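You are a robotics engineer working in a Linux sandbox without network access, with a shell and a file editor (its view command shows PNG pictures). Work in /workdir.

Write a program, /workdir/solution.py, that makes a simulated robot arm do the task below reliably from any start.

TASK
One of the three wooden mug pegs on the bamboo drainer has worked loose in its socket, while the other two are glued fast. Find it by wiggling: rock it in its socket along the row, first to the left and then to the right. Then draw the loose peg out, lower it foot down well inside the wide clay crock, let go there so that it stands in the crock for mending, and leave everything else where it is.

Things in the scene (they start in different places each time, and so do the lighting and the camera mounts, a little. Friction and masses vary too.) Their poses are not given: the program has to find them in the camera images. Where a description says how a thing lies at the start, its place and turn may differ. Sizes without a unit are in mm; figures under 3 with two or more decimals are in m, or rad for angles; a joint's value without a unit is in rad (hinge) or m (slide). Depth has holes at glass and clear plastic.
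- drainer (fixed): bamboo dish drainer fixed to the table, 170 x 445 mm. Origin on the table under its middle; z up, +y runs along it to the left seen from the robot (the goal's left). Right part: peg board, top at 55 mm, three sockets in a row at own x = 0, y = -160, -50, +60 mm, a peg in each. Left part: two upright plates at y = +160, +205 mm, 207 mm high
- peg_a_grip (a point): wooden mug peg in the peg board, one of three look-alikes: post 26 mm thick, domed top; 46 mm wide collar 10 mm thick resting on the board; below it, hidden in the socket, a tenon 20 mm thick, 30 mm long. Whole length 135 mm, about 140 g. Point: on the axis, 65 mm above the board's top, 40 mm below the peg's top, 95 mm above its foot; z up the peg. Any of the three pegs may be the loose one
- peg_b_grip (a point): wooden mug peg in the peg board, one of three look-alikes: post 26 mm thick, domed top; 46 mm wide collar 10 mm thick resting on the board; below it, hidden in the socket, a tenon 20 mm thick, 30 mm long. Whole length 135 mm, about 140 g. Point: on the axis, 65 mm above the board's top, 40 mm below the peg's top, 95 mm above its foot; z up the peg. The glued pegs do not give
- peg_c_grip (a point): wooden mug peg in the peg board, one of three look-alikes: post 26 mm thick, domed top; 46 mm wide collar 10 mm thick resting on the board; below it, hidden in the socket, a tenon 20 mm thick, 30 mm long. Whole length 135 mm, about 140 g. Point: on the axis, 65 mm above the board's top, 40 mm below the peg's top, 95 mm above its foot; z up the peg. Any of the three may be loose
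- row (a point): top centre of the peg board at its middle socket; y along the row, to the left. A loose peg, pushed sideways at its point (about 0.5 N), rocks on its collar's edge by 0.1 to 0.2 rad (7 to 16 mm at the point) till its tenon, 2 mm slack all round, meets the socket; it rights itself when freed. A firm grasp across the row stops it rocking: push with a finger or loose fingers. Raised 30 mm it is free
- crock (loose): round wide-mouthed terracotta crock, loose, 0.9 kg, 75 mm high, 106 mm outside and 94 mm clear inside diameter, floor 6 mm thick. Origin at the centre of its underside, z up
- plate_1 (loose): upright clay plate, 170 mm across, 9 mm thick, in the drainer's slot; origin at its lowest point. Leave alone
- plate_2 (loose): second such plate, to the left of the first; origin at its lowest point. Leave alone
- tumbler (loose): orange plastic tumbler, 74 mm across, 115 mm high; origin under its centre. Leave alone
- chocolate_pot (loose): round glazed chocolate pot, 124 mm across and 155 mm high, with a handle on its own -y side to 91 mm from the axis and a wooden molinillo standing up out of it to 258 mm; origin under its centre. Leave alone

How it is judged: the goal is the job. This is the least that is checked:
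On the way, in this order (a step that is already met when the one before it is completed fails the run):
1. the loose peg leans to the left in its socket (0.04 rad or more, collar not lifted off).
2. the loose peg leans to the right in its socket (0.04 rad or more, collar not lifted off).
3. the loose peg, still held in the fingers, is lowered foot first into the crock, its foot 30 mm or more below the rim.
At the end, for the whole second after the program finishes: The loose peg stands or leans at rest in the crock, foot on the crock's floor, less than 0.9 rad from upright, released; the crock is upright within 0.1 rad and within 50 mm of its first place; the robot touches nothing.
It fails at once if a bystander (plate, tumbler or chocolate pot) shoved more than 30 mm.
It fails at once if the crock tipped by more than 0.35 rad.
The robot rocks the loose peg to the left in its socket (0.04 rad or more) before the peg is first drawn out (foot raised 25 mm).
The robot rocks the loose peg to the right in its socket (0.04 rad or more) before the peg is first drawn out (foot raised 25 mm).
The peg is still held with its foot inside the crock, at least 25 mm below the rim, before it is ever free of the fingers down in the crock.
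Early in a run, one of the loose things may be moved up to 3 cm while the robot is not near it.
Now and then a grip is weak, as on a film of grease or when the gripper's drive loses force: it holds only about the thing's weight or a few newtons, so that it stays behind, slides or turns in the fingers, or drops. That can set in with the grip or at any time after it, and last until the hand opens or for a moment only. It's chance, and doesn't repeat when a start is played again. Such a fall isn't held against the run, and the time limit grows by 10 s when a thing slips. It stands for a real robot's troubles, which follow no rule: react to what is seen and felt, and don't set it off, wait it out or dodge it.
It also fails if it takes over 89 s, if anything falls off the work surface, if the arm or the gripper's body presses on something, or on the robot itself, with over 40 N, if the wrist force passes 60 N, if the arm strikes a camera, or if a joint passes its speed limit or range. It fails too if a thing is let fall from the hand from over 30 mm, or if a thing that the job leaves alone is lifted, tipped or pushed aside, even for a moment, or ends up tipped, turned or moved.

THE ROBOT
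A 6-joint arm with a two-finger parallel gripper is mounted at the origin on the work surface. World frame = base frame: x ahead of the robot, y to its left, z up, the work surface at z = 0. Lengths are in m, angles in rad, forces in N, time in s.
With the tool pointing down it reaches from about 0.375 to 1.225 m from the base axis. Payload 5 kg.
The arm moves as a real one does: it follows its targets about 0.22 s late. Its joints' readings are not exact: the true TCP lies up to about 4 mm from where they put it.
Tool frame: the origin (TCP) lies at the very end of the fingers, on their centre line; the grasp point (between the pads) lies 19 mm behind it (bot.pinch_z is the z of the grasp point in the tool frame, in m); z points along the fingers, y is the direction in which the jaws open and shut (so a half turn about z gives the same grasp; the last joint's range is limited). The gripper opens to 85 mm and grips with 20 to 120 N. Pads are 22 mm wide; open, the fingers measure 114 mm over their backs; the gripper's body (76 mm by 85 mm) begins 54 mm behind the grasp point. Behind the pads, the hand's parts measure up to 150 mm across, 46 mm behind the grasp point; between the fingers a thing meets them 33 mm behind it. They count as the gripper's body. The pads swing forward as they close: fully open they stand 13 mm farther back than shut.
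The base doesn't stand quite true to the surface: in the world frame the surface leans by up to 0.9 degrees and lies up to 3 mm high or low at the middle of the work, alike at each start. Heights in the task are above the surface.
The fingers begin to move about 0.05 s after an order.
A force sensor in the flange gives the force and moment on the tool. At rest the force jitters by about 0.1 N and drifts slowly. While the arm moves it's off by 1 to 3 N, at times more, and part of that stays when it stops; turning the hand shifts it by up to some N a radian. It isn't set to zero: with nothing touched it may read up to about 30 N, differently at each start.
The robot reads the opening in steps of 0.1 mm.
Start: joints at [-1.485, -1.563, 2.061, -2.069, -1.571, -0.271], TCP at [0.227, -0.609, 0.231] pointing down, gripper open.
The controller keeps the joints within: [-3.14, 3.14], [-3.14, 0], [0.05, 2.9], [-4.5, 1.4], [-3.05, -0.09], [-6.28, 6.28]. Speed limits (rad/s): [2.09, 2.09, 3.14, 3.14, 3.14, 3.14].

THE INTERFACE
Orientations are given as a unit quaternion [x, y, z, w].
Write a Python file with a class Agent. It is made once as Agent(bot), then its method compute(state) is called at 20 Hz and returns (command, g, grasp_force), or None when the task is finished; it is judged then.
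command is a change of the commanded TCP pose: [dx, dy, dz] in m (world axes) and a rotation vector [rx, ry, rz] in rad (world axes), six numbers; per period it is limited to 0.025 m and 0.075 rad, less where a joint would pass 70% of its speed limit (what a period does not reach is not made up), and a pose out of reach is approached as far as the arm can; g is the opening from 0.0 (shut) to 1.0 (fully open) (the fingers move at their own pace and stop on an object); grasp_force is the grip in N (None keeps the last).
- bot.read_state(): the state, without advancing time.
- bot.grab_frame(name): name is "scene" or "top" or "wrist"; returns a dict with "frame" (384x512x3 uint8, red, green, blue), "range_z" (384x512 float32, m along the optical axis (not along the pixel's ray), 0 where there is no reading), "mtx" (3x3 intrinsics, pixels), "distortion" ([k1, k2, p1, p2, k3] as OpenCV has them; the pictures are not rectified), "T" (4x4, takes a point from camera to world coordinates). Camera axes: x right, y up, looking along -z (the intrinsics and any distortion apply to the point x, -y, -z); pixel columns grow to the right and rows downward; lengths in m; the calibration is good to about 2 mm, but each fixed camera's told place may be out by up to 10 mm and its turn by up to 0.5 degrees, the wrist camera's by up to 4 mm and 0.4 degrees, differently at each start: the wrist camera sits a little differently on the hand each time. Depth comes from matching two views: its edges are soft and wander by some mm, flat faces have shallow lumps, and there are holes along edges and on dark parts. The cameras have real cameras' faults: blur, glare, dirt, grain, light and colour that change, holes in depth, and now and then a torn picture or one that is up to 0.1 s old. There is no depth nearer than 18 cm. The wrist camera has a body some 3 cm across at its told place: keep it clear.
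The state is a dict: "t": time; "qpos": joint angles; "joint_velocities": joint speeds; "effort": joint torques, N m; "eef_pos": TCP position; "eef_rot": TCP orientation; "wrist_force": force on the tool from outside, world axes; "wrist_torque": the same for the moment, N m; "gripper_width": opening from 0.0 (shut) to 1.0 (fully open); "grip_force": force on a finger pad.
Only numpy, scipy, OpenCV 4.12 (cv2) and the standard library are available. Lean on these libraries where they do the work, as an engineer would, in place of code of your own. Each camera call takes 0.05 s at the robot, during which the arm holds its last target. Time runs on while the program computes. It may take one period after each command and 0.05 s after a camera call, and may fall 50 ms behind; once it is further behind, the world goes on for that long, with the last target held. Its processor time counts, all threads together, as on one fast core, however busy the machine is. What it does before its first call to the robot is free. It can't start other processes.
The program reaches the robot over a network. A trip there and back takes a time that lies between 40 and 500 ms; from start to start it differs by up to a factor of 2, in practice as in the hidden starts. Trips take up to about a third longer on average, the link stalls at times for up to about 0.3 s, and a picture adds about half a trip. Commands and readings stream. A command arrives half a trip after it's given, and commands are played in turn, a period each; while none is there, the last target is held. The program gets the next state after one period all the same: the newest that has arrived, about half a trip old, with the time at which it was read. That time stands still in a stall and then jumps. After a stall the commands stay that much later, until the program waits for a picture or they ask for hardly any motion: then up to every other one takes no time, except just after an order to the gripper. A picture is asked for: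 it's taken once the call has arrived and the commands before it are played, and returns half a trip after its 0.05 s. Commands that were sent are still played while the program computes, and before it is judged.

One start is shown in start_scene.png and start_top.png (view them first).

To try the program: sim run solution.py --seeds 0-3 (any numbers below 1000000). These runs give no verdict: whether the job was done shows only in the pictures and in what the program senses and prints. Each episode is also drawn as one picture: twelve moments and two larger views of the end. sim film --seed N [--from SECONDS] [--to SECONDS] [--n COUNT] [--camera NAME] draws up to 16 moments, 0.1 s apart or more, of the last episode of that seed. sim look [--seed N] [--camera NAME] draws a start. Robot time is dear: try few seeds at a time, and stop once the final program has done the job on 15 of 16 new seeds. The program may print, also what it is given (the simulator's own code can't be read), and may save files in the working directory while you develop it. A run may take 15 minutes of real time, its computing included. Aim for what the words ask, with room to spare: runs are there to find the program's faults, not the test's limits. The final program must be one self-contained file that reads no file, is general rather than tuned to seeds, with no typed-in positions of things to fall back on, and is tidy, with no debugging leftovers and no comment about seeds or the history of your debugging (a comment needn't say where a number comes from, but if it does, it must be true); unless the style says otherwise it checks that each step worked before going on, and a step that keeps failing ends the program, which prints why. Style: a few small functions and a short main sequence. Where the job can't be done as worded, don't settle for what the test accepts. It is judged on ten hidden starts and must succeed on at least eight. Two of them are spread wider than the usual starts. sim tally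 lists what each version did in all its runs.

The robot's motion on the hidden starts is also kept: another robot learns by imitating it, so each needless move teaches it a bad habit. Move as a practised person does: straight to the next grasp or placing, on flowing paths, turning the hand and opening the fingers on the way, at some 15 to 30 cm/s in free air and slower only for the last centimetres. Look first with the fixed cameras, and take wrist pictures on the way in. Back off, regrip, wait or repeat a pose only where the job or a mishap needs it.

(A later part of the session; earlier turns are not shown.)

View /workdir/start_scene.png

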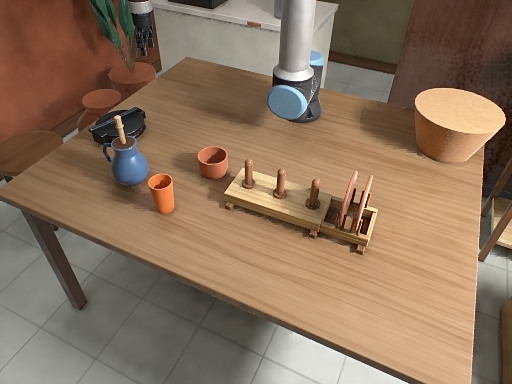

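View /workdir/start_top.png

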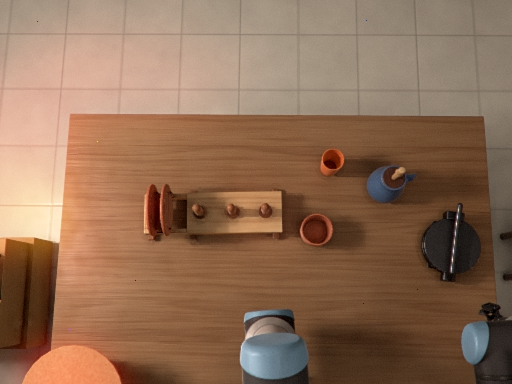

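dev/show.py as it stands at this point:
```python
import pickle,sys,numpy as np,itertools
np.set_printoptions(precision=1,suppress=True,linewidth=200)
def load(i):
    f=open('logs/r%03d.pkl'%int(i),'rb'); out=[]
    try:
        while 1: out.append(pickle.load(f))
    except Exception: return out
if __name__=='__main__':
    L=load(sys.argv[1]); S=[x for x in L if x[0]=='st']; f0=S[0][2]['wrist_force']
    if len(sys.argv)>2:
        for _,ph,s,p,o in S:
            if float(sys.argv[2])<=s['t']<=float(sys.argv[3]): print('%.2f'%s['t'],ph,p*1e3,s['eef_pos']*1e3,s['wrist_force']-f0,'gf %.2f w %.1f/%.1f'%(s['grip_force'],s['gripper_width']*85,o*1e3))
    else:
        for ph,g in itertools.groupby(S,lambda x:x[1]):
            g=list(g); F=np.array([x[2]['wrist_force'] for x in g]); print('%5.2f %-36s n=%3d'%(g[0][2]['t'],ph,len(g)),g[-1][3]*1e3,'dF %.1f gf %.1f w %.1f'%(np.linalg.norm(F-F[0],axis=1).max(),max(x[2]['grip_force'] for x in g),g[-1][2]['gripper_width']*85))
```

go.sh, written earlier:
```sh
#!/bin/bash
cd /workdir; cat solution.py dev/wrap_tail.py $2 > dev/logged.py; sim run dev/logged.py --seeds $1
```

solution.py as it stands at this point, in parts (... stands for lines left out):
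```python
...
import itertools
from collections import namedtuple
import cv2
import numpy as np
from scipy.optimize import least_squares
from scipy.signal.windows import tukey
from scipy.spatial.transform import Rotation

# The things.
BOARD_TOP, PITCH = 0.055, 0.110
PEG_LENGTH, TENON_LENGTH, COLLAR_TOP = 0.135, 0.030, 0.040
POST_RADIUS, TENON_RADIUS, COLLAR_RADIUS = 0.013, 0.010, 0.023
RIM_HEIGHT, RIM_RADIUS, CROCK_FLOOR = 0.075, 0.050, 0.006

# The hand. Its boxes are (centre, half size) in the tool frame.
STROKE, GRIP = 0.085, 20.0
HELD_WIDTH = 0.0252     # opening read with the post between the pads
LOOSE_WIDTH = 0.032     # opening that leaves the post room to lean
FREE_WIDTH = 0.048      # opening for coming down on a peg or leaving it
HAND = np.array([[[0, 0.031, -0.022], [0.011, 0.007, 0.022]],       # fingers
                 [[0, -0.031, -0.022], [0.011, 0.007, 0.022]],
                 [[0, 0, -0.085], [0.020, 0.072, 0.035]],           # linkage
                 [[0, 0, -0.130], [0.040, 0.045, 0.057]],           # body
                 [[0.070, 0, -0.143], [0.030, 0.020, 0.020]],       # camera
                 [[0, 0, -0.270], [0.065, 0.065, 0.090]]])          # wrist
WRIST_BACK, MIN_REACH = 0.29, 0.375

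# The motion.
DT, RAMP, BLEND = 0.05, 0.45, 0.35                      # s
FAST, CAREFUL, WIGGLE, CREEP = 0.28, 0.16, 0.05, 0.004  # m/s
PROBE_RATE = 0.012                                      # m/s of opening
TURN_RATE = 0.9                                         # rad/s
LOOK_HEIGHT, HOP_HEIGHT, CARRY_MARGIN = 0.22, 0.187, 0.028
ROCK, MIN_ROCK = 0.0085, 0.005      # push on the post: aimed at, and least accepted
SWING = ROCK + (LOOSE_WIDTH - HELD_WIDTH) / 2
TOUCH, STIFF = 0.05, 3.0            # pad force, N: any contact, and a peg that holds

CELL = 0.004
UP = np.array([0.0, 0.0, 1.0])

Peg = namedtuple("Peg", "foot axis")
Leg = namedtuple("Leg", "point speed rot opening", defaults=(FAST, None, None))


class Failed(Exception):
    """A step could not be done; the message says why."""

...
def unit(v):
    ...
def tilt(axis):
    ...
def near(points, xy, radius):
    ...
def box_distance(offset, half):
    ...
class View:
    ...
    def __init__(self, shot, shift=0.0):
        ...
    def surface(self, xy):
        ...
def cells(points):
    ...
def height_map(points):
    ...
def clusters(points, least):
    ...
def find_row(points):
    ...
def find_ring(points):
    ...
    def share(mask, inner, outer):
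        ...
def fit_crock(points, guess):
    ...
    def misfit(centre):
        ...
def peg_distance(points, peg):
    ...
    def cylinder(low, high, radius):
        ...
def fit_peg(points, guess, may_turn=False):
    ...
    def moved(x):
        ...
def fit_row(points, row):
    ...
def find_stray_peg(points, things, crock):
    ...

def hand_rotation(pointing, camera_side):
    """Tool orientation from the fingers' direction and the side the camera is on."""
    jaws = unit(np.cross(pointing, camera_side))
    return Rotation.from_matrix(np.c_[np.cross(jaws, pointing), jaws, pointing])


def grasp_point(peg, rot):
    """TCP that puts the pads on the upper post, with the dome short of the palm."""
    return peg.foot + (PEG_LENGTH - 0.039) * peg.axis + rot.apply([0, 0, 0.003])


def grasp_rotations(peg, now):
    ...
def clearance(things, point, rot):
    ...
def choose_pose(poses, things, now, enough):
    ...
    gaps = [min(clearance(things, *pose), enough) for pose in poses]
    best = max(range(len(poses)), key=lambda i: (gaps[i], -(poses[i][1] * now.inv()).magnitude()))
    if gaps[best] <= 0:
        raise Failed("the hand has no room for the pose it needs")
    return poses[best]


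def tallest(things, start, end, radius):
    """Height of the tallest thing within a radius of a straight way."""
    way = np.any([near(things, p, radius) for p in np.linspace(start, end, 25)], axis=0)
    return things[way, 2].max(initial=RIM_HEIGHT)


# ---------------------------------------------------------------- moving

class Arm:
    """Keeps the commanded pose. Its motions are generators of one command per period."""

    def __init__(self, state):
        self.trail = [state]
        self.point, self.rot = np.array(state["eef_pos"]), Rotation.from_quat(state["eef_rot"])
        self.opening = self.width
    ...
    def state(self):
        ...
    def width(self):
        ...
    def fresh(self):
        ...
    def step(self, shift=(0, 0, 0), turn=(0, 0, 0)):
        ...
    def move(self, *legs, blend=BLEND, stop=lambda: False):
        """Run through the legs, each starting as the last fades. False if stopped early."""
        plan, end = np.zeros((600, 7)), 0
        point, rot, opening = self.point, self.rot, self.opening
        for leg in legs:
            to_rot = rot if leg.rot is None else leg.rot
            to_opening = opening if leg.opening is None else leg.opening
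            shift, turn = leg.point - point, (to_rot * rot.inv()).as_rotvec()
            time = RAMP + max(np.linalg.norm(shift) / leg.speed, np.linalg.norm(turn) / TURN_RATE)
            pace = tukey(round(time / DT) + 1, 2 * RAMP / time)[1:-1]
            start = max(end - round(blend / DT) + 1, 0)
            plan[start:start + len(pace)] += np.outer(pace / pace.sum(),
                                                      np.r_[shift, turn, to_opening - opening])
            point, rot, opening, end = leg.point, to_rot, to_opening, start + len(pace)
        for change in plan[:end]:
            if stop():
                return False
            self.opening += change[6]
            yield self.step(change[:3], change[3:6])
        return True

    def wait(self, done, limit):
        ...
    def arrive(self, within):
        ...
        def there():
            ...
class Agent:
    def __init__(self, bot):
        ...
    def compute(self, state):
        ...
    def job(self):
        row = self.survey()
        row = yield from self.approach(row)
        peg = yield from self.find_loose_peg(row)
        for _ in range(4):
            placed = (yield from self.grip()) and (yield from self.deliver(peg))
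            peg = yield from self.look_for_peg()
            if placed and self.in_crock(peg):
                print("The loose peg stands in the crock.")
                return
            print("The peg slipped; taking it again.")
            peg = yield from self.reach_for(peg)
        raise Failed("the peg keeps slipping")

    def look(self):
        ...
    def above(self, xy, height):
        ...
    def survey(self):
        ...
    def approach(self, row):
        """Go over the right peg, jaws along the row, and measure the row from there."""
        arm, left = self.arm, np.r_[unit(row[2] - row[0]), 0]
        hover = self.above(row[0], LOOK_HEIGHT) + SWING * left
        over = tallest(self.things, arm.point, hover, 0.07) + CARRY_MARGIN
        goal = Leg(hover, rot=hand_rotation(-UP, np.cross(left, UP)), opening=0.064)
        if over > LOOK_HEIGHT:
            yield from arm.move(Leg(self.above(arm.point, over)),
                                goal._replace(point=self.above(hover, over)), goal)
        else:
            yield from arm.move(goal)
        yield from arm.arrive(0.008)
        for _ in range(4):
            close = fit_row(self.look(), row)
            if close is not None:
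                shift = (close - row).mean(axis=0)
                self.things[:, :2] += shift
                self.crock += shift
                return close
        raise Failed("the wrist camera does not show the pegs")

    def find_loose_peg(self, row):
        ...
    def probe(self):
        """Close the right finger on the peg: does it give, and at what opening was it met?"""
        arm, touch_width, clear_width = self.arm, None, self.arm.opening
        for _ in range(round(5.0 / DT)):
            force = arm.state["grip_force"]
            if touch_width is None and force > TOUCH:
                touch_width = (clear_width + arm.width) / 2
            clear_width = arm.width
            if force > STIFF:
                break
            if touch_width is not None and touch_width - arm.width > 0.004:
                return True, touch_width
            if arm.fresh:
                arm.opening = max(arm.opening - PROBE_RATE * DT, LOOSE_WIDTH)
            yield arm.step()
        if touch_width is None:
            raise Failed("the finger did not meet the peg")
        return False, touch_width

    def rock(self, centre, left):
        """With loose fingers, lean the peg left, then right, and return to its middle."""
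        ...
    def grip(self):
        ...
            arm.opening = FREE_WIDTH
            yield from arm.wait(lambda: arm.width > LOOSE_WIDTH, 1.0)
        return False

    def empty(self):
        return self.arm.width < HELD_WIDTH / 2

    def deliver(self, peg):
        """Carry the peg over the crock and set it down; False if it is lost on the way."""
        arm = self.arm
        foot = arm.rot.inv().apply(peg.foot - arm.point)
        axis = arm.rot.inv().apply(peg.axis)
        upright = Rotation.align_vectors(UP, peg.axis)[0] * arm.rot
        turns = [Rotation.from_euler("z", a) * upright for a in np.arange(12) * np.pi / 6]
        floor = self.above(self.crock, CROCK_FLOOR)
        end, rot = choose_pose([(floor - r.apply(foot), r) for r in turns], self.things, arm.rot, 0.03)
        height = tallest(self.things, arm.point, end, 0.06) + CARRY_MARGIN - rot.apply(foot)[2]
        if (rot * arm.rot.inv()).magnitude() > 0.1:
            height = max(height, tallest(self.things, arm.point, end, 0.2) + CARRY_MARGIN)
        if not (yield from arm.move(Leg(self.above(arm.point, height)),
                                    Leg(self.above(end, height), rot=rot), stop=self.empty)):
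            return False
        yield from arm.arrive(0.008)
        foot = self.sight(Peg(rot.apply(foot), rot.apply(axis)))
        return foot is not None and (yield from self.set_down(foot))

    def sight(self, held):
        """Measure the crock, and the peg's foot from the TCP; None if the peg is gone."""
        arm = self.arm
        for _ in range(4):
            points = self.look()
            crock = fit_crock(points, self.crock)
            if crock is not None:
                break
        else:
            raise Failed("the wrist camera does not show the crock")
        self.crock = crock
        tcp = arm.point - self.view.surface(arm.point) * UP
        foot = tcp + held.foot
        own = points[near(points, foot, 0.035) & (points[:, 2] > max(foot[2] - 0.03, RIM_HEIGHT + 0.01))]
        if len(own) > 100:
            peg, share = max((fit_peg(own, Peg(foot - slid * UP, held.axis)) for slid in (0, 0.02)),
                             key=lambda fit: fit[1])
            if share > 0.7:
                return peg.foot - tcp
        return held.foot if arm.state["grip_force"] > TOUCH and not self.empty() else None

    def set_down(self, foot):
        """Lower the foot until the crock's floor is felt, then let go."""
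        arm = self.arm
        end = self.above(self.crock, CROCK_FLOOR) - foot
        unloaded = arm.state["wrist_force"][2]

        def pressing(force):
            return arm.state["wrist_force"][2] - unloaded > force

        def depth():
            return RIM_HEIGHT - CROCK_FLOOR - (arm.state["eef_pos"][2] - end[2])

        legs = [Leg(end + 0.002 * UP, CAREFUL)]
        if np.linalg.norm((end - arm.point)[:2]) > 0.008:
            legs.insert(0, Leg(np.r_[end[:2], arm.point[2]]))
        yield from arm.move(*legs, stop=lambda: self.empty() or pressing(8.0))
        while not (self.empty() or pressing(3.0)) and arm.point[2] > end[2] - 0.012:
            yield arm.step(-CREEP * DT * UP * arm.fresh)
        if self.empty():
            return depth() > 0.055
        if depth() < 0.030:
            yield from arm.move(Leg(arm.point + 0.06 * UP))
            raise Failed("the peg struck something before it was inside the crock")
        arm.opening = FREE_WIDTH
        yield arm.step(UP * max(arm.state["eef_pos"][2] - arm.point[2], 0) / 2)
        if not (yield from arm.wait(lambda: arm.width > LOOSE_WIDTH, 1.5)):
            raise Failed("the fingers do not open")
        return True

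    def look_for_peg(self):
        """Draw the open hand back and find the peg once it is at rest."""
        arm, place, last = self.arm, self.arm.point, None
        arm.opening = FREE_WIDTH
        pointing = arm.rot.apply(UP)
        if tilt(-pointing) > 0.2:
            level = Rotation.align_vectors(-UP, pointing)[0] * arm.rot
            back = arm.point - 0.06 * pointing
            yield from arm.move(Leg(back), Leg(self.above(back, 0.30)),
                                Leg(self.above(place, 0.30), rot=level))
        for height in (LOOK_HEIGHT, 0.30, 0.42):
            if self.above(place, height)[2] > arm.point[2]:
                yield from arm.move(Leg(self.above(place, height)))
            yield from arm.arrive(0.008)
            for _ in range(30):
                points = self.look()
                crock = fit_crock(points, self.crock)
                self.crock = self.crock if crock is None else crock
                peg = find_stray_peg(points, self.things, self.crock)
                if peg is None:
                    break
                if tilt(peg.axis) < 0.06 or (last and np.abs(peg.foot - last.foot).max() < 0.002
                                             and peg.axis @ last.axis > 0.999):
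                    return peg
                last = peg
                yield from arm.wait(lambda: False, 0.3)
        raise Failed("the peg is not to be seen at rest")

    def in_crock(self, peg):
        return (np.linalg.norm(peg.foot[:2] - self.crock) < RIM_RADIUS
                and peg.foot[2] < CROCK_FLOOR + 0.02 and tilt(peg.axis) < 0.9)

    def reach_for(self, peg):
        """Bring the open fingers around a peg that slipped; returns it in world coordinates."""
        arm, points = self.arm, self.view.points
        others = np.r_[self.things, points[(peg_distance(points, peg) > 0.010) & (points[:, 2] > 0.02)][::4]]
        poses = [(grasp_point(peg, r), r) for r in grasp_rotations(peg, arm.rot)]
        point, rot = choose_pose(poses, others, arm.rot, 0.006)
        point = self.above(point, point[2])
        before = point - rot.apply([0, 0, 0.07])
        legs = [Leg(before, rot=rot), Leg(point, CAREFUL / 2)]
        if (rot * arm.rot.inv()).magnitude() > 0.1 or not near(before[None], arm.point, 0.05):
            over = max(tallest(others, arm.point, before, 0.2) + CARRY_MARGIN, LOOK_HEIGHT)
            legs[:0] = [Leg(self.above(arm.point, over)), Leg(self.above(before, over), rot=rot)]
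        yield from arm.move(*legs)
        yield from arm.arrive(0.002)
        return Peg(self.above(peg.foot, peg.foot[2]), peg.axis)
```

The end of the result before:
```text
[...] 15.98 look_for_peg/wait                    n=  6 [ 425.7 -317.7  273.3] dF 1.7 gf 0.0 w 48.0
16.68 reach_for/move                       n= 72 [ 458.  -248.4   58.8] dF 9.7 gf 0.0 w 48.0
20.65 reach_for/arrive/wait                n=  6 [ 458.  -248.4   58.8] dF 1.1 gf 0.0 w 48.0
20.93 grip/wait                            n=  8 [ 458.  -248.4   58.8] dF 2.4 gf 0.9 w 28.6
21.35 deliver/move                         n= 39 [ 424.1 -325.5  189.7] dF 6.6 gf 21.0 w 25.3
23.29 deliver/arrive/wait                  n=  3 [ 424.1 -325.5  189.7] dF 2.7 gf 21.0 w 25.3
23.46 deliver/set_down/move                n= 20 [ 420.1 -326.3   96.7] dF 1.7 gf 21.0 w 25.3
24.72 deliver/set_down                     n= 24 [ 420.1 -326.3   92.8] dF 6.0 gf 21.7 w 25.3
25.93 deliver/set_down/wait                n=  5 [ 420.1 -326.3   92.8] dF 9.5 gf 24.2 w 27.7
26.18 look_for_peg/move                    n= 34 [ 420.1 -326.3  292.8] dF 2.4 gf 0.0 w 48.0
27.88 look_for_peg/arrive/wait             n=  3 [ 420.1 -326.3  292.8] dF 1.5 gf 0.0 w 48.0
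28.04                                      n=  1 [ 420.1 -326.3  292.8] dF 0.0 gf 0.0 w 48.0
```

```bash
cd /workdir; python3 - <<'E'
s=open('solution.py').read()
def cut(a,b,new):
    global s
    i=s.index(a); j=s.index(b,i) if b else len(s)
    s=s[:i]+new+s[j:]
s=s.replace("WRIST_BACK, MIN_REACH = 0.29, 0.375","WRIST_BACK, MIN_REACH, MAX_SLANT = 0.29, 0.375, 1.15")
cut("def grasp_point(","def tallest(",'''def grasp_point(peg, rot, from_top=0.039):
    """TCP that puts the pads on the post, short of the palm and of the ground."""
    pointing = rot.apply(UP)
    across = abs(pointing @ peg.axis) < 0.5
    return peg.foot + (PEG_LENGTH - from_top) * peg.axis + (0.009 if across else 0.003) * pointing


def good_grasps(peg, now):
    """Poses from which the peg can be stood up: along it, or slanting if it lies."""
    if tilt(peg.axis) < 0.85:
        along = hand_rotation(-peg.axis, now.apply([1, 0, 0]))
        rots = [along * Rotation.from_euler("z", a) for a in EIGHTHS]
    else:
        to_top = unit(peg.axis * [1, 1, 0])
        rots = [hand_rotation(-np.cos(a) * UP - np.sin(a) * to_top, UP) for a in (0.85, 0.72)]
    return [(grasp_point(peg, r), r) for r in rots]


def plain_grasps(peg):
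    """Poses straight from above, good only for moving a lying peg."""
    rots = [hand_rotation(-UP, side * peg.axis) for side in (1, -1)]
    return [(grasp_point(peg, r, from_top), r) for r in rots for from_top in (0.06, 0.04, 0.025)]


def clearance(things, point, rot):
    """Least gap between the hand and the things; negative if the arm cannot slant so."""
    pointing = rot.apply(UP)
    wrist = np.linalg.norm((point - WRIST_BACK * pointing)[:2])
    if tilt(-pointing) > MAX_SLANT or (tilt(-pointing) > 0.1 and wrist < MIN_REACH):
        return -1.0
    local = rot.inv().apply(things[near(things, point, 0.4)] - point)
    return min(box_distance(local - centre, half).min(initial=1.0) for centre, half in HAND)


def choose_pose(poses, things, now, enough):
    """Of the (point, rotation) poses with most room, the least turn away; None if none fits."""
    gaps = [min(clearance(things, *pose), enough) for pose in poses]
    best = max(range(len(poses)), key=lambda i: (gaps[i], -(poses[i][1] * now.inv()).magnitude()))
    return poses[best] if gaps[best] > 0.002 else None


def open_ground(things, peg, now):
    """The nearest pose in which the peg lies free, with room for a good grasp."""
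    middle = (peg.foot + PEG_LENGTH / 2 * peg.axis)[:2]
    lying = unit(unit(peg.axis * [1, 1, 0]) + LYING_SLOPE * UP)
    steps = sorted(itertools.product(np.linspace(-0.24, 0.24, 13), repeat=2), key=np.linalg.norm)
    for xy in middle + steps:
        if MIN_REACH + 0.04 < np.linalg.norm(xy) < 0.75 and not near(things, xy, 0.10).any():
            for angle in EIGHTHS:
                axis = Rotation.from_euler("z", angle).apply(lying)
                laid = Peg(np.r_[xy, LYING_HEIGHT] - PEG_LENGTH / 2 * axis, axis)
                if clearance(things, *good_grasps(laid, now)[0]) > 0.025:
                    return laid
    raise Failed("there is no open ground to lay the peg on")


''')
s=s.replace("RIM_HEIGHT, RIM_RADIUS","LYING_HEIGHT, LYING_SLOPE = 0.0196, -0.12      # of a peg's middle and axis as it lies\nRIM_HEIGHT, RIM_RADIUS",1)
s=s.replace("UP = np.array([0.0, 0.0, 1.0])\n","UP = np.array([0.0, 0.0, 1.0])\nEIGHTHS = np.array([0, 1, -1, 2, -2, 3, -3, 4]) * np.pi / 4\n")
s=s.replace("""            print("The peg slipped; taking it again.")""","""            print("The peg is not standing in the crock yet; taking it again.")""").replace("""        for _ in range(4):
            placed""","""        for _ in range(5):
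            placed""")
cut("    def deliver(self, peg):","    def sight(",'''    def deliver(self, peg):
        """Stand the held peg in the crock; False if it is lost or has to be laid down first."""
        arm = self.arm
        held = Peg(*arm.rot.inv().apply([peg.foot - arm.point, peg.axis]))
        upright = Rotation.align_vectors(UP, peg.axis)[0] * arm.rot
        rots = [Rotation.from_euler("z", a) * upright for a in np.arange(12) * np.pi / 6]
        floor = self.above(self.crock, CROCK_FLOOR)
        pose = choose_pose([(floor - r.apply(held.foot), r) for r in rots], self.things, arm.rot, 0.04)
        if pose is None:
            yield from self.lay_aside(peg, held)
            return False
        if not (yield from self.carry(*pose, held)):
            return False
        foot = self.sight(Peg(*arm.rot.apply(held)))
        return foot is not None and (yield from self.stand_in_crock(foot))

    def carry(self, end, rot, held):
        """Lift the peg and take it over the things to above a pose; False if it is lost."""
        arm = self.arm
        hanging = max(-rot.apply(held.foot)[2], COLLAR_RADIUS)
        height = tallest(self.things, arm.point, end, 0.06) + hanging
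        if (rot * arm.rot.inv()).magnitude() > 0.1:
            height = max(height, tallest(self.things, arm.point, end, 0.2))
        height += CARRY_MARGIN
        yield from arm.move(Leg(self.above(arm.point, height)),
                            Leg(self.above(end, height), rot=rot), stop=self.empty)
        yield from arm.arrive(0.008)
        return not self.empty()

''')
s=s.replace("fit_peg(own, Peg(foot - slid * UP, held.axis)) for slid in (0, 0.02)","fit_peg(own, Peg(foot - slid * UP, held.axis)) for slid in (0, 0.012, 0.024)")
cut("    def set_down(","    def look_for_peg(",'''    def stand_in_crock(self, foot):
        """Lower the foot to the crock's floor and let go; False if that went wrong."""
        arm = self.arm
        end = self.above(self.crock, CROCK_FLOOR) - foot
        yield from self.lower(end)
        depth = RIM_HEIGHT - CROCK_FLOOR - (arm.state["eef_pos"][2] - end[2])
        if self.empty():
            return depth > 0.06
        yield from self.release()
        return depth > 0.030

    def lay_aside(self, peg, held):
        """Lay the peg on open ground, where it can be taken better."""
        arm = self.arm
        laid = open_ground(self.surroundings(peg), peg, arm.rot)
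        heading = np.angle(complex(*laid.axis[:2]) / complex(*peg.axis[:2]))
        turn = Rotation.from_euler("z", heading)
        rot = Rotation.align_vectors(laid.axis, turn.apply(peg.axis))[0] * turn * arm.rot
        end = self.above(laid.foot, laid.foot[2]) - rot.apply(held.foot)
        if (yield from self.carry(end, rot, held)):
            yield from self.lower(end)
            yield from self.release()

    def lower(self, end):
        """Go down to where the peg should land, then creep on until it is felt to."""
        arm = self.arm
        unloaded = arm.state["wrist_force"][2]

        def landed(force):
            return self.empty() or arm.state["wrist_force"][2] - unloaded > force

        legs = [Leg(end + 0.002 * UP, CAREFUL)]
        if not near(end[None], arm.point, 0.008):
            legs.insert(0, Leg(np.r_[end[:2], arm.point[2]]))
        yield from arm.move(*legs, stop=lambda: landed(8.0))
        while not landed(3.0) and arm.point[2] > end[2] - 0.012:
            yield arm.step(-CREEP * DT * UP * arm.fresh)

    def release(self):
        """Open the fingers, taking back the part of the descent that is still under way."""
        arm = self.arm
        arm.opening = FREE_WIDTH
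        yield arm.step(UP * np.clip((arm.state["eef_pos"][2] - arm.point[2]) / 2, 0, 0.02))
        if not (yield from arm.wait(lambda: arm.width > HELD_WIDTH + 0.002, 1.5)):
            raise Failed("the fingers do not open")

''')
cut("    def reach_for(",None,'''    def surroundings(self, peg):
        """Everything but the peg: the last wrist picture and the tall things beyond it."""
        points = self.view.points[::3]
        level = Peg(peg.foot - self.view.surface(peg.foot) * UP, peg.axis)
        return np.r_[points[(peg_distance(points, level) > 0.010) & (points[:, 2] > 0.02)],
                     self.things[self.things[:, 2] > RIM_HEIGHT + 0.015]]

    def reach_for(self, seen):
        """Bring the open fingers around a peg that was seen; returns it in world coordinates."""
        arm, peg = self.arm, Peg(self.above(seen.foot, seen.foot[2]), seen.axis)
        others = self.surroundings(peg)
        pose = choose_pose(good_grasps(seen, arm.rot), others, arm.rot, 0.008)
        if pose is None and tilt(seen.axis) > 0.5:
            pose = choose_pose(plain_grasps(seen), others, arm.rot, 0.008)
        if pose is None:
            raise Failed("the peg lies where the fingers cannot get around it")
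        point, rot = self.above(pose[0], pose[0][2]), pose[1]
        before = point - rot.apply(0.07 * UP)
        legs = [Leg(before, rot=rot), Leg(point, CAREFUL / 2)]
        if (rot * arm.rot.inv()).magnitude() > 0.1 or not near(before[None], arm.point, 0.05):
            over = max(tallest(others, arm.point, before, 0.2) + CARRY_MARGIN, LOOK_HEIGHT)
            legs[:0] = [Leg(self.above(arm.point, over)), Leg(self.above(before, over), rot=rot)]
        yield from arm.move(*legs)
        yield from arm.arrive(0.002)
        return peg
''')
s=s.replace("Its motions are generators","Its motions are generators").replace('''        """Run through the legs, each starting as the last fades. False if stopped early."""''','''        """Run through the legs, each starting as the last one fades, until stop() holds."""''').replace("""                return False
            self.opening += change[6]
            yield self.step(change[:3], change[3:6])
        return True
""","""                return
            self.opening += change[6]
            yield self.step(change[:3], change[3:6])
""")
open('solution.py','w').write(s)
E
dev/go.sh 3-4 dev/inj_a.py
sed 's/s.drop+7/s.drop+16/' dev/inj.py > dev/inj_b.py; echo "def WHEN(s,st,ph): return True" >> dev/inj_b.py; dev/go.sh 6 dev/inj_b.py
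(cat dev/inj.py; echo "def WHEN(s,st,ph): return 'lower' in ph and st['eef_pos'][2]<0.2") > dev/inj_c.py;  dev/go.sh 7 dev/inj_c.py
```

```text
seed 3: ran (52.97 s, 0.58 s of it while the program computed)
  peaks (forces smoothed over 0.04 s; joint_speed as a share of its limit): {'wrist_N': 30.0, 'joint_speed': 0.42}
  printed:
    log 6
    The right peg is fast.
    The middle peg is fast.
    The left peg gives.
    Rocked it 8.3 mm left and 7.8 mm right.
    INJECT at 17.74 [0.566 0.042 0.284]
    The peg is not standing in the crock yet; taking it again.
    The peg is not standing in the crock yet; taking it again.
    The peg is not standing in the crock yet; taking it again.
    The loose peg stands in the crock.
    cam_err -1.2 mm
seed 4: ran (47.28 s, 0.64 s of it while the program computed)
  peaks (forces smoothed over 0.04 s; joint_speed as a share of its limit): {'wrist_N': 27.51, 'joint_speed': 0.37}
  printed:
    log 7
    The right peg gives.
    Rocked it 8.6 mm left and 7.9 mm right.
    INJECT at 10.21 [0.489 0.012 0.185]
    The peg is not standing in the crock yet; taking it again.
    The peg is not standing in the crock yet; taking it again.
    The peg is not standing in the crock yet; taking it again.
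    The loose peg stands in the crock.
    cam_err 0.7 mm
seed 3 drawn, picture: /workdir/pics/film_23_3.png
seed 4 drawn, picture: /workdir/pics/film_23_4.png
2 run
seed 6: ran (26.77 s, 0.24 s of it while the program computed)
  peaks (forces smoothed over 0.04 s; joint_speed as a share of its limit): {'wrist_N': 25.67, 'joint_speed': 0.32}
  printed:
    log 8
    The right peg is fast.
    The middle peg gives.
    Rocked it 8.3 mm left and 7.6 mm right.
    INJECT at 13.01 [0.508 0.169 0.121]
    The peg is not standing in the crock yet; taking it again.
    The loose peg stands in the crock.
    cam_err -1.5 mm
seed 6 drawn, picture: /workdir/pics/film_24_6.png
1 run
seed 7: ran (19.91 s, 0.23 s of it while the program computed)
  peaks (forces smoothed over 0.04 s; joint_speed as a share of its limit): {'wrist_N': 39.56, 'joint_speed': 0.34}
  printed:
    log 9
    The right peg is fast.
    The middle peg gives.
    Rocked it 8.3 mm left and 7.9 mm right.
    INJECT at 16.42 [ 0.54  -0.257  0.196]
    The loose peg stands in the crock.
    cam_err 0.7 mm
seed 7 drawn, picture: /workdir/pics/film_25_7.png
1 run
```

View /workdir/pics/film_23_3.png

View /workdir/pics/film_25_7.png

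```bash
cd /workdir; python3 dev/show.py 6 | tail -n +14; echo; python3 dev/show.py 7 | tail -n +8; echo;python3 dev/show.py 8 | tail -n +11; echo; python3 dev/show.py 9; python3 dev/show.py 9 16.2 17.6
```

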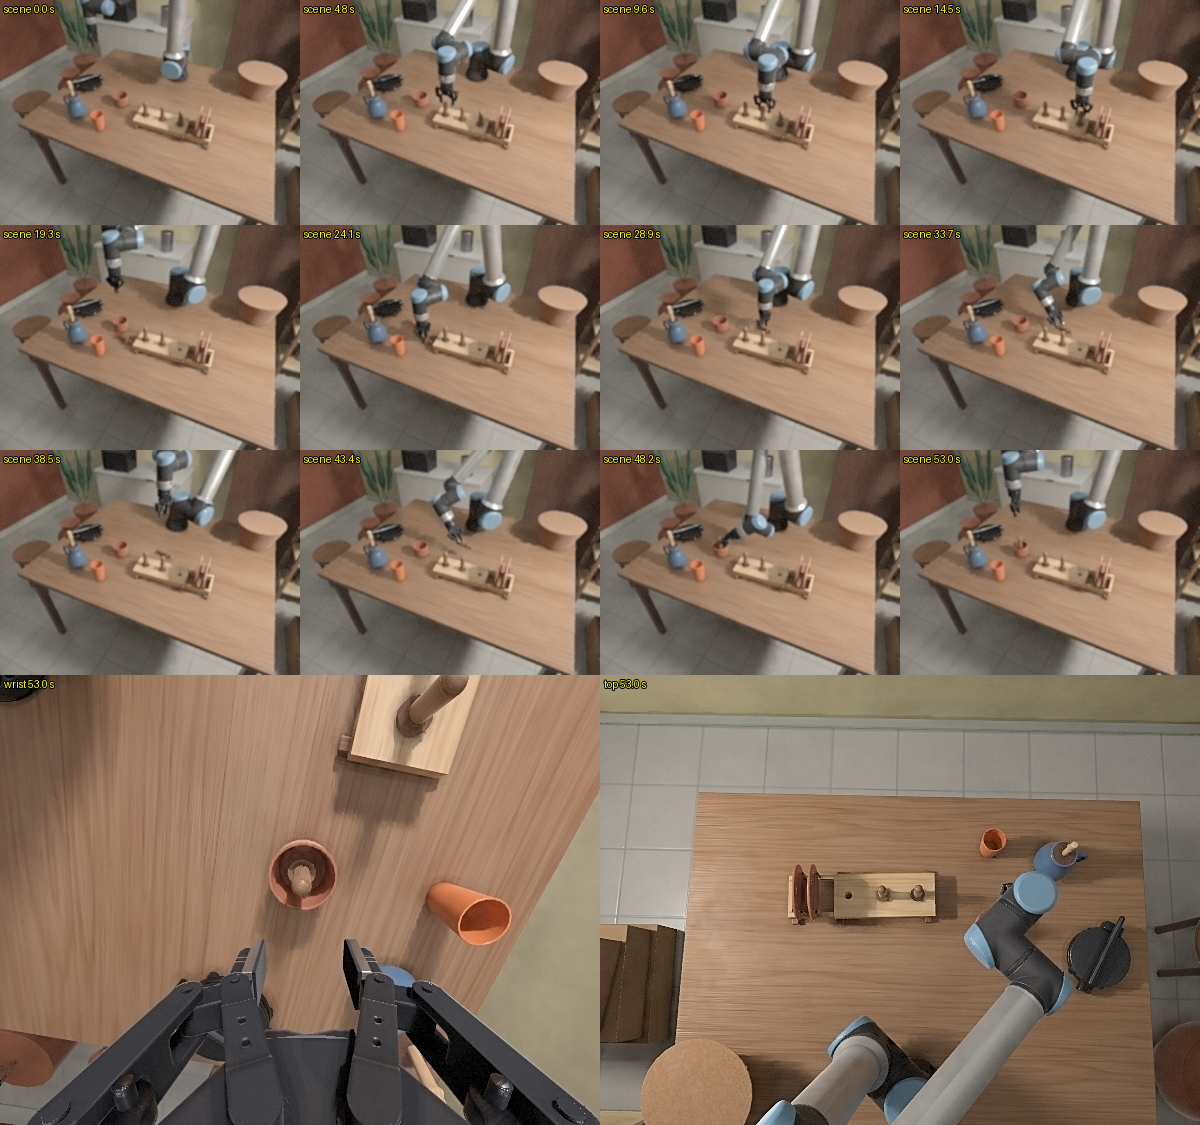

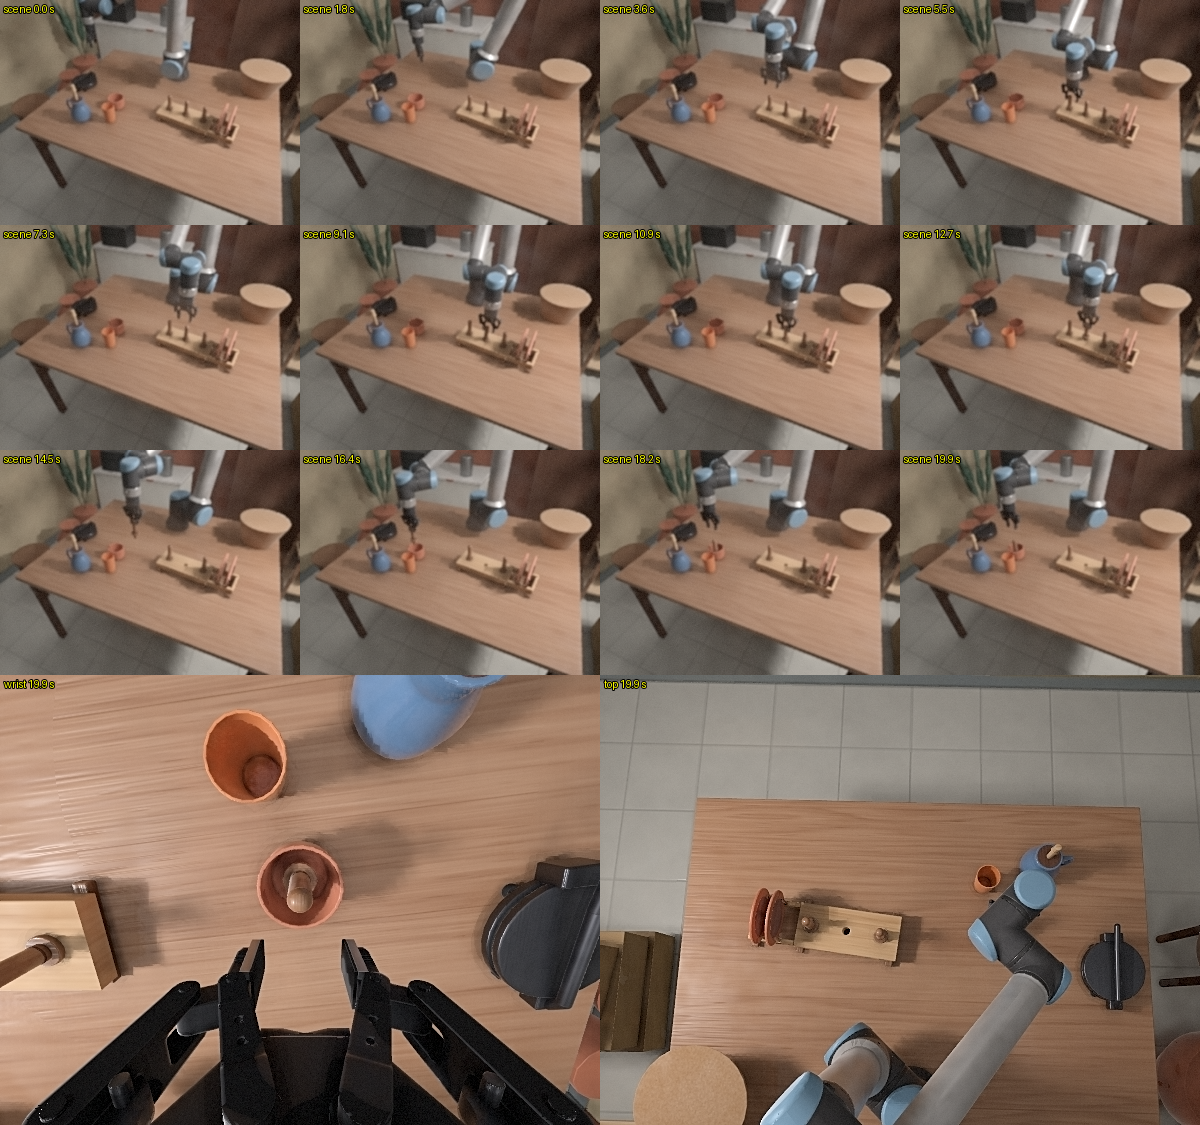

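```text
15.59 grip/wait                            n=  5 [596.7 217.8 120.7] dF 1.1 gf 0.0 w 30.6
15.83 deliver/carry/move                   n= 52 [ 516.  -235.5  280.7] dF 11.7 gf 22.2 w 20.7
18.44 deliver/carry/arrive/wait            n=  8 [ 516.  -235.5  280.7] dF 2.9 gf 0.0 w 0.0
18.82 look_for_peg/wait                    n=  6 [ 516.  -235.5  280.7] dF 0.9 gf 0.0 w 10.8
19.50 reach_for/move                       n= 73 [ 610.9 -159.1    9.1] dF 3.5 gf 0.0 w 48.0
23.46 reach_for/arrive/wait                n=  6 [ 610.9 -159.1    9.1] dF 1.1 gf 0.0 w 48.0
23.78 grip/wait                            n=  8 [ 610.9 -159.1    9.1] dF 3.6 gf 1.9 w 27.3
24.18 deliver/lay_aside/carry/move         n= 38 [410.9  40.9 125.2] dF 6.2 gf 21.4 w 25.0
26.08 deliver/lay_aside/carry/arrive/wait  n=  6 [410.9  40.9 125.2] dF 2.7 gf 21.2 w 25.0
26.39 deliver/lay_aside/lower/move         n= 22 [410.9  40.9  10.9] dF 2.4 gf 21.2 w 25.0
27.47 deliver/lay_aside/lower              n= 13 [410.9  40.9   8.3] dF 2.0 gf 21.2 w 25.0
28.13 deliver/lay_aside/release            n=  1 [410.9  40.9   9.1] dF 0.0 gf 21.8 w 25.0
28.19 deliver/lay_aside/release/wait       n=  4 [410.9  40.9   9.1] dF 16.4 gf 24.3 w 25.0
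28.38 look_for_peg/move                    n= 23 [410.9  40.9 219.2] dF 2.1 gf 0.0 w 48.0
29.52 look_for_peg/arrive/wait             n=  6 [410.9  40.9 219.2] dF 1.3 gf 0.0 w 48.0
29.84 look_for_peg/wait                    n=  6 [410.9  40.9 219.2] dF 0.5 gf 0.0 w 48.0
30.41 reach_for/move                       n= 58 [404.6  22.3  13.6] dF 2.1 gf 0.0 w 48.0
33.51 reach_for/arrive/wait                n=  6 [404.6  22.3  13.6] dF 2.2 gf 0.0 w 48.0
33.84 grip/wait                            n=  7 [404.6  22.3  13.6] dF 1.0 gf 0.0 w 33.6
34.19 deliver/carry/move                   n= 12 [404.6  22.3 126.6] dF 6.1 gf 20.1 w 14.6
34.78 deliver/carry/arrive/wait            n=  9 [404.6  22.3 126.6] dF 4.1 gf 0.0 w 0.0
35.24 look_for_peg/move                    n= 41 [404.6  22.3 300. ] dF 2.7 gf 0.0 w 48.0
37.27 look_for_peg/arrive/wait             n=  2 [404.6  22.3 300. ] dF 1.3 gf 0.0 w 48.0
37.38 look_for_peg/wait                    n=  6 [404.6  22.3 300. ] dF 0.9 gf 0.0 w 48.0
38.19 reach_for/move                       n= 64 [404.7  21.6  13.9] dF 2.7 gf 0.0 w 48.0
41.82 reach_for/arrive/wait                n=  7 [404.7  21.6  13.9] dF 1.6 gf 0.0 w 48.0
42.17 grip/wait                            n=  8 [404.7  21.6  13.9] dF 0.5 gf 0.0 w 28.6
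42.57 deliver/carry/move                   n= 62 [ 513.5 -242.3  196.8] dF 6.3 gf 20.1 w 24.6
45.65 deliver/carry/arrive/wait            n=  4 [ 513.5 -242.3  196.8] dF 1.1 gf 19.8 w 24.6
45.87 deliver/stand_in_crock/lower/move    n= 20 [ 507.9 -237.8   99.1] dF 1.8 gf 19.9 w 24.6
47.13 deliver/stand_in_crock/lower         n= 28 [ 507.9 -237.8   93.5] dF 1.9 gf 19.9 w 24.6
48.52 deliver/stand_in_crock/release       n=  1 [ 507.9 -237.8   94.3] dF 0.0 gf 20.0 w 24.6
48.57 deliver/stand_in_crock/release/wait  n=  4 [ 507.9 -237.8   94.3] dF 7.5 gf 20.4 w 24.6
48.78 look_for_peg/move                    n= 49 [ 507.9 -237.8  296.7] dF 2.3 gf 0.0 w 48.0
51.23                                      n=  1 [ 507.9 -237.8  296.7] dF 0.0 gf 0.0 w 48.0

 9.00 grip/wait                            n=  5 [492.3  28.5 113.7] dF 0.9 gf 0.0 w 32.0
 9.26 deliver/carry/move                   n= 33 [ 422.3 -235.4  188.4] dF 10.8 gf 22.9 w 17.0
10.91 deliver/carry/arrive/wait            n=  8 [ 422.3 -235.4  188.4] dF 1.7 gf 0.0 w 0.0
11.29 look_for_peg/move                    n= 10 [ 422.3 -235.4  212.4] dF 1.2 gf 0.0 w 36.9
11.81 look_for_peg/arrive/wait             n=  4 [ 422.3 -235.4  212.4] dF 1.5 gf 0.0 w 48.0
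12.01 look_for_peg/wait                    n=  6 [ 422.3 -235.4  212.4] dF 1.3 gf 0.0 w 48.0
12.68 reach_for/move                       n= 74 [ 451.8 -129.5   19.1] dF 8.0 gf 0.0 w 48.0
16.73 reach_for/arrive/wait                n=  7 [ 451.8 -129.5   19.1] dF 0.9 gf 0.0 w 48.0
17.09 grip/wait                            n=  8 [ 451.8 -129.5   19.1] dF 0.7 gf 0.2 w 27.3
17.49 deliver/lay_aside/carry/move         n= 71 [ 576.7 -160.7  125.2] dF 10.3 gf 22.2 w 25.0
21.03 deliver/lay_aside/carry/arrive/wait  n=  1 [ 576.7 -160.7  125.2] dF 0.0 gf 20.6 w 25.0
21.09 deliver/lay_aside/lower/move         n= 23 [ 576.7 -160.7    5.9] dF 2.0 gf 20.6 w 25.0
22.23 deliver/lay_aside/lower              n=  6 [ 576.7 -160.7    4.7] dF 2.7 gf 20.8 w 25.0
22.53 deliver/lay_aside/release            n=  1 [ 576.7 -160.7    6.7] dF 0.0 gf 21.3 w 25.0
22.59 deliver/lay_aside/release/wait       n=  4 [ 576.7 -160.7    6.7] dF 18.6 gf 22.6 w 25.0
22.78 look_for_peg/move                    n= 42 [ 576.7 -160.7  294.8] dF 2.1 gf 0.0 w 48.0
24.87 look_for_peg/arrive/wait             n=  1 [ 576.7 -160.7  294.8] dF 0.0 gf 0.0 w 48.0
24.92 look_for_peg/wait                    n=  6 [ 576.7 -160.7  294.8] dF 0.6 gf 0.0 w 48.0
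25.54 reach_for/move                       n= 64 [ 595.6 -153.     8.4] dF 3.5 gf 0.0 w 48.0
29.07 reach_for/arrive/wait                n=  7 [ 595.6 -153.     8.4] dF 1.8 gf 0.0 w 48.0
29.43 grip/wait                            n=  8 [ 595.6 -153.     8.4] dF 1.2 gf 0.0 w 28.6
29.82 deliver/carry/move                   n= 13 [ 595.6 -153.   135.3] dF 3.5 gf 21.8 w 13.3
30.45 deliver/carry/arrive/wait            n=  9 [ 595.6 -153.   135.3] dF 4.7 gf 0.0 w 0.0
30.92 look_for_peg/move                    n= 40 [ 595.6 -153.   294.7] dF 1.7 gf 0.0 w 48.0
32.91 look_for_peg/arrive/wait             n=  1 [ 595.6 -153.   294.7] dF 0.0 gf 0.0 w 48.0
32.98 look_for_peg/wait                    n=  6 [ 595.6 -153.   294.7] dF 1.7 gf 0.0 w 48.0
33.58 reach_for/move                       n= 65 [ 597.2 -155.6    8.3] dF 3.5 gf 0.0 w 48.0
37.17 reach_for/arrive/wait                n=  6 [ 597.2 -155.6    8.3] dF 1.2 gf 0.0 w 48.0
37.48 grip/wait                            n=  8 [ 597.2 -155.6    8.3] dF 3.8 gf 0.6 w 31.1
37.87 deliver/carry/move                   n= 60 [ 426.4 -237.5  188.9] dF 6.4 gf 21.9 w 24.8
40.87 deliver/carry/arrive/wait            n=  4 [ 426.4 -237.5  188.9] dF 1.6 gf 21.7 w 24.8
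41.06 deliver/stand_in_crock/lower/move    n= 20 [ 419.7 -237.9   94. ] dF 2.8 gf 21.7 w 24.8
42.32 deliver/stand_in_crock/lower         n= 10 [ 419.7 -237.9   92. ] dF 1.6 gf 21.7 w 24.8
42.83 deliver/stand_in_crock/release       n=  1 [ 419.7 -237.9   92.9] dF 0.0 gf 22.4 w 25.0
42.88 deliver/stand_in_crock/release/wait  n=  4 [ 419.7 -237.9   92.9] dF 12.3 gf 24.1 w 25.4
43.08 look_for_peg/move                    n= 49 [ 419.7 -237.9  291.8] dF 3.0 gf 0.0 w 48.0
45.53 look_for_peg/arrive/wait             n=  1 [ 419.7 -237.9  291.8] dF 0.0 gf 0.0 w 48.0
45.57                                      n=  1 [ 419.7 -237.9  291.8] dF 0.0 gf 0.0 w 48.0

12.76 grip/wait                            n=  5 [508.  169.3 121.2] dF 0.6 gf 0.0 w 30.6
13.01 deliver/carry/move                   n= 23 [521.7 101.1 284.7] dF 4.5 gf 20.3 w 18.2
14.16 deliver/carry/arrive/wait            n=  8 [521.7 101.1 284.7] dF 3.3 gf 0.0 w 0.0
14.56 reach_for/move                       n= 43 [508.6 169.1 121.1] dF 2.1 gf 0.0 w 48.0
17.26 reach_for/arrive/wait                n=  7 [508.6 169.1 121.1] dF 1.1 gf 0.0 w 48.0
17.61 grip/wait                            n=  7 [508.6 169.1 121.1] dF 0.7 gf 0.0 w 32.3
17.94 deliver/carry/move                   n= 49 [ 581.6 -207.2  282. ] dF 15.8 gf 22.6 w 25.2
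20.41 deliver/carry/arrive/wait            n=  8 [ 581.6 -207.2  282. ] dF 2.6 gf 20.0 w 25.2
20.79 deliver/stand_in_crock/lower/move    n= 31 [ 580.7 -214.   101.8] dF 2.1 gf 20.0 w 25.2
22.61 deliver/stand_in_crock/lower         n= 21 [ 580.7 -214.    97.6] dF 1.7 gf 20.0 w 25.2
23.64 deliver/stand_in_crock/release       n=  1 [ 580.7 -214.    98.4] dF 0.0 gf 20.4 w 25.2
23.71 deliver/stand_in_crock/release/wait  n=  4 [ 580.7 -214.    98.4] dF 8.2 gf 21.5 w 25.2
23.90 look_for_peg/move                    n= 17 [ 580.7 -214.   220. ] dF 2.1 gf 0.0 w 48.0
24.76 look_for_peg/arrive/wait             n=  5 [ 580.7 -214.   220. ] dF 2.1 gf 0.0 w 48.0
25.01                                      n=  1 [ 580.7 -214.   220. ] dF 0.0 gf 0.0 w 48.0

 0.00 approach/move                        n= 62 [481.9 109.9 215.1] dF 4.5 gf 0.0 w 64.7
 3.22 approach/arrive/wait                 n=  6 [481.9 109.9 215.1] dF 1.9 gf 0.0 w 64.0
 3.52 find_loose_peg/move                  n= 21 [489.8 117.1 119.1] dF 2.0 gf 0.0 w 64.0
 4.85 find_loose_peg/arrive/wait           n=  2 [489.8 117.1 119.1] dF 0.7 gf 0.0 w 64.0
 4.96 find_loose_peg/probe                 n= 24 [489.8 117.1 119.1] dF 0.7 gf 0.3 w 51.7
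 6.16 find_loose_peg/move                  n= 34 [501.8 224.9 120.1] dF 9.6 gf 7.7 w 59.0
 7.86 find_loose_peg/arrive/wait           n=  2 [501.8 224.9 120.1] dF 1.0 gf 0.0 w 59.0
 7.94 find_loose_peg/probe                 n= 30 [501.8 224.9 120.1] dF 1.7 gf 0.3 w 43.5
 9.43 find_loose_peg/rock/move             n= 42 [500.6 213.9 120.1] dF 3.1 gf 0.8 w 32.0
11.37 find_loose_peg/rock/arrive/wait      n=  6 [500.6 213.9 120.1] dF 1.1 gf 0.1 w 32.0
11.86 grip/wait                            n=  5 [500.6 213.9 120.1] dF 0.7 gf 0.0 w 27.3
12.11 deliver/carry/move                   n= 56 [ 541.9 -256.5  279. ] dF 5.6 gf 20.3 w 25.3
14.91 deliver/carry/arrive/wait            n=  6 [ 541.9 -256.5  279. ] dF 2.8 gf 20.0 w 25.3
15.21 deliver/stand_in_crock/lower/move    n= 30 [ 536.8 -257.4  100.1] dF 2.8 gf 20.0 w 31.4
16.91 deliver/stand_in_crock/lower         n=  1 [ 536.8 -257.4   99.9] dF 0.0 gf 0.0 w 30.9
16.97 deliver/stand_in_crock/release       n=  1 [ 536.8 -257.4  106.8] dF 0.0 gf 20.7 w 25.0
16.99 deliver/stand_in_crock/release/wait  n=  3 [ 536.8 -257.4  106.8] dF 29.1 gf 27.7 w 26.3
17.16 look_for_peg/move                    n= 16 [ 536.8 -257.4  218.3] dF 1.9 gf 0.0 w 48.0
17.97 look_for_peg/arrive/wait             n=  4 [ 536.8 -257.4  218.3] dF 1.4 gf 0.0 w 48.0
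18.16                                      n=  1 [ 536.8 -257.4  218.3] dF 0.0 gf 0.0 w 48.0
16.22 deliver/stand_in_crock/lower/move [ 538.9 -257.   173.3] [ 540.7 -257.   228.3] [-3.9  1.7 -1.6] gf 20.03 w 25.3/0.0
16.26 deliver/stand_in_crock/lower/move [ 538.7 -257.1  165.2] [ 540.5 -257.   221.7] [-3.2  2.7 -1.3] gf 20.03 w 25.3/0.0
16.32 deliver/stand_in_crock/lower/move [ 538.4 -257.1  157.2] [ 540.3 -257.   212.4] [-3.9  2.  -1.6] gf 20.03 w 25.3/0.0
16.36 deliver/stand_in_crock/lower/move [ 538.2 -257.1  149.1] [ 540.1 -257.1  205.7] [-3.8  2.1 -1.8] gf 20.03 w 25.3/0.0
16.42 deliver/stand_in_crock/lower/move [ 538.  -257.2  141. ] [ 539.8 -257.1  196.4] [-3.7  1.9 -0.8] gf 20.03 w 25.3/0.0
16.46 deliver/stand_in_crock/lower/move [ 537.7 -257.2  132.9] [ 539.6 -257.2  189.7] [-3.8  2.  -0.5] gf 20.03 w 25.3/0.0
16.52 deliver/stand_in_crock/lower/move [ 537.5 -257.3  125. ] [ 539.4 -257.2  180.2] [-3.3  2.  -0.1] gf 20.03 w 25.3/0.0
16.56 deliver/stand_in_crock/lower/move [ 537.3 -257.3  117.8] [ 539.2 -257.2  173.5] [-3.1  1.7  0.1] gf 3.32 w 25.8/0.0
16.62 deliver/stand_in_crock/lower/move [ 537.1 -257.3  111.6] [ 538.9 -257.4  164.1] [-3.2  1.5 -0.2] gf 0.00 w 31.2/0.0
16.67 deliver/stand_in_crock/lower/move [ 537.  -257.3  106.8] [ 538.7 -257.4  156.1] [-2.7  2.5  0.8] gf 0.00 w 31.4/0.0
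16.72 deliver/stand_in_crock/lower/move [ 536.9 -257.4  103.3] [ 538.5 -257.4  148. ] [-3.2  2.3  0.7] gf 0.00 w 31.4/0.0
16.76 deliver/stand_in_crock/lower/move [ 536.8 -257.4  101.3] [ 538.3 -257.4  141.3] [-3.1  2.2 -0.7] gf 0.00 w 31.4/0.0
16.81 deliver/stand_in_crock/lower/move [ 536.8 -257.4  100.3] [ 538.1 -257.5  133.6] [-2.5  2.1  0.6] gf 0.00 w 31.4/0.0
16.87 deliver/stand_in_crock/lower/move [ 536.8 -257.4  100.1] [ 537.8 -257.4  125.3] [-3.4  1.5 -0.5] gf 0.00 w 31.4/0.0
16.91 deliver/stand_in_crock/lower [ 536.8 -257.4   99.9] [ 537.5 -257.4  119.9] [-4.2  1.7  0.3] gf 0.00 w 30.9/0.0
16.97 deliver/stand_in_crock/release [ 536.8 -257.4  106.8] [ 537.5 -257.5  113.8] [-5.   4.5 28.7] gf 20.66 w 25.0/48.0
16.99 deliver/stand_in_crock/release/wait [ 536.8 -257.4  106.8] [ 538.  -258.   112.3] [-3.9  2.9 32.5] gf 22.38 w 25.0/48.0
17.07 deliver/stand_in_crock/release/wait [ 536.8 -257.4  106.8] [ 538.8 -258.9  108.6] [-4.2  4.7 40.2] gf 27.69 w 25.0/48.0
17.12 deliver/stand_in_crock/release/wait [ 536.8 -257.4  106.8] [ 539.  -259.1  106.7] [-2.   0.   3.5] gf 0.04 w 26.3/48.0
17.16 look_for_peg/move [ 536.8 -257.4  107.3] [ 537.6 -258.   104.5] [-4.   1.6 -0.4] gf 0.00 w 32.0/48.0
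17.22 look_for_peg/move [ 536.8 -257.4  109. ] [ 536.9 -257.4  104. ] [-3.2  1.9  0.5] gf 0.00 w 40.6/48.0
17.26 look_for_peg/move [ 536.8 -257.4  112.6] [ 536.8 -257.3  104.6] [-3.3  1.7  0.4] gf 0.00 w 46.6/48.0
17.31 look_for_peg/move [ 536.8 -257.4  118.6] [ 536.8 -257.4  105.3] [-3.2  1.8  0.8] gf 0.00 w 48.0/48.0
17.37 look_for_peg/move [ 536.8 -257.4  126.9] [ 536.9 -257.4  105.9] [-3.6  1.9  0.4] gf 0.00 w 48.0/48.0
17.42 look_for_peg/move [ 536.8 -257.4  137.4] [ 536.8 -257.4  106.6] [-3.6  1.5 -0.4] gf 0.00 w 48.0/48.0
17.47 look_for_peg/move [ 536.8 -257.4  149.6] [ 536.8 -257.3  107.6] [-3.3  1.6 -1.3] gf 0.00 w 48.0/48.0
17.51 look_for_peg/move [ 536.8 -257.4  162.6] [ 536.7 -257.3  109.1] [-3.5  2.  -1.7] gf 0.00 w 48.0/48.0
17.55 look_for_peg/move [ 536.8 -257.4  175.6] [ 536.7 -257.3  111.6] [-3.2  2.5 -1.5] gf 0.00 w 48.0/48.0
```

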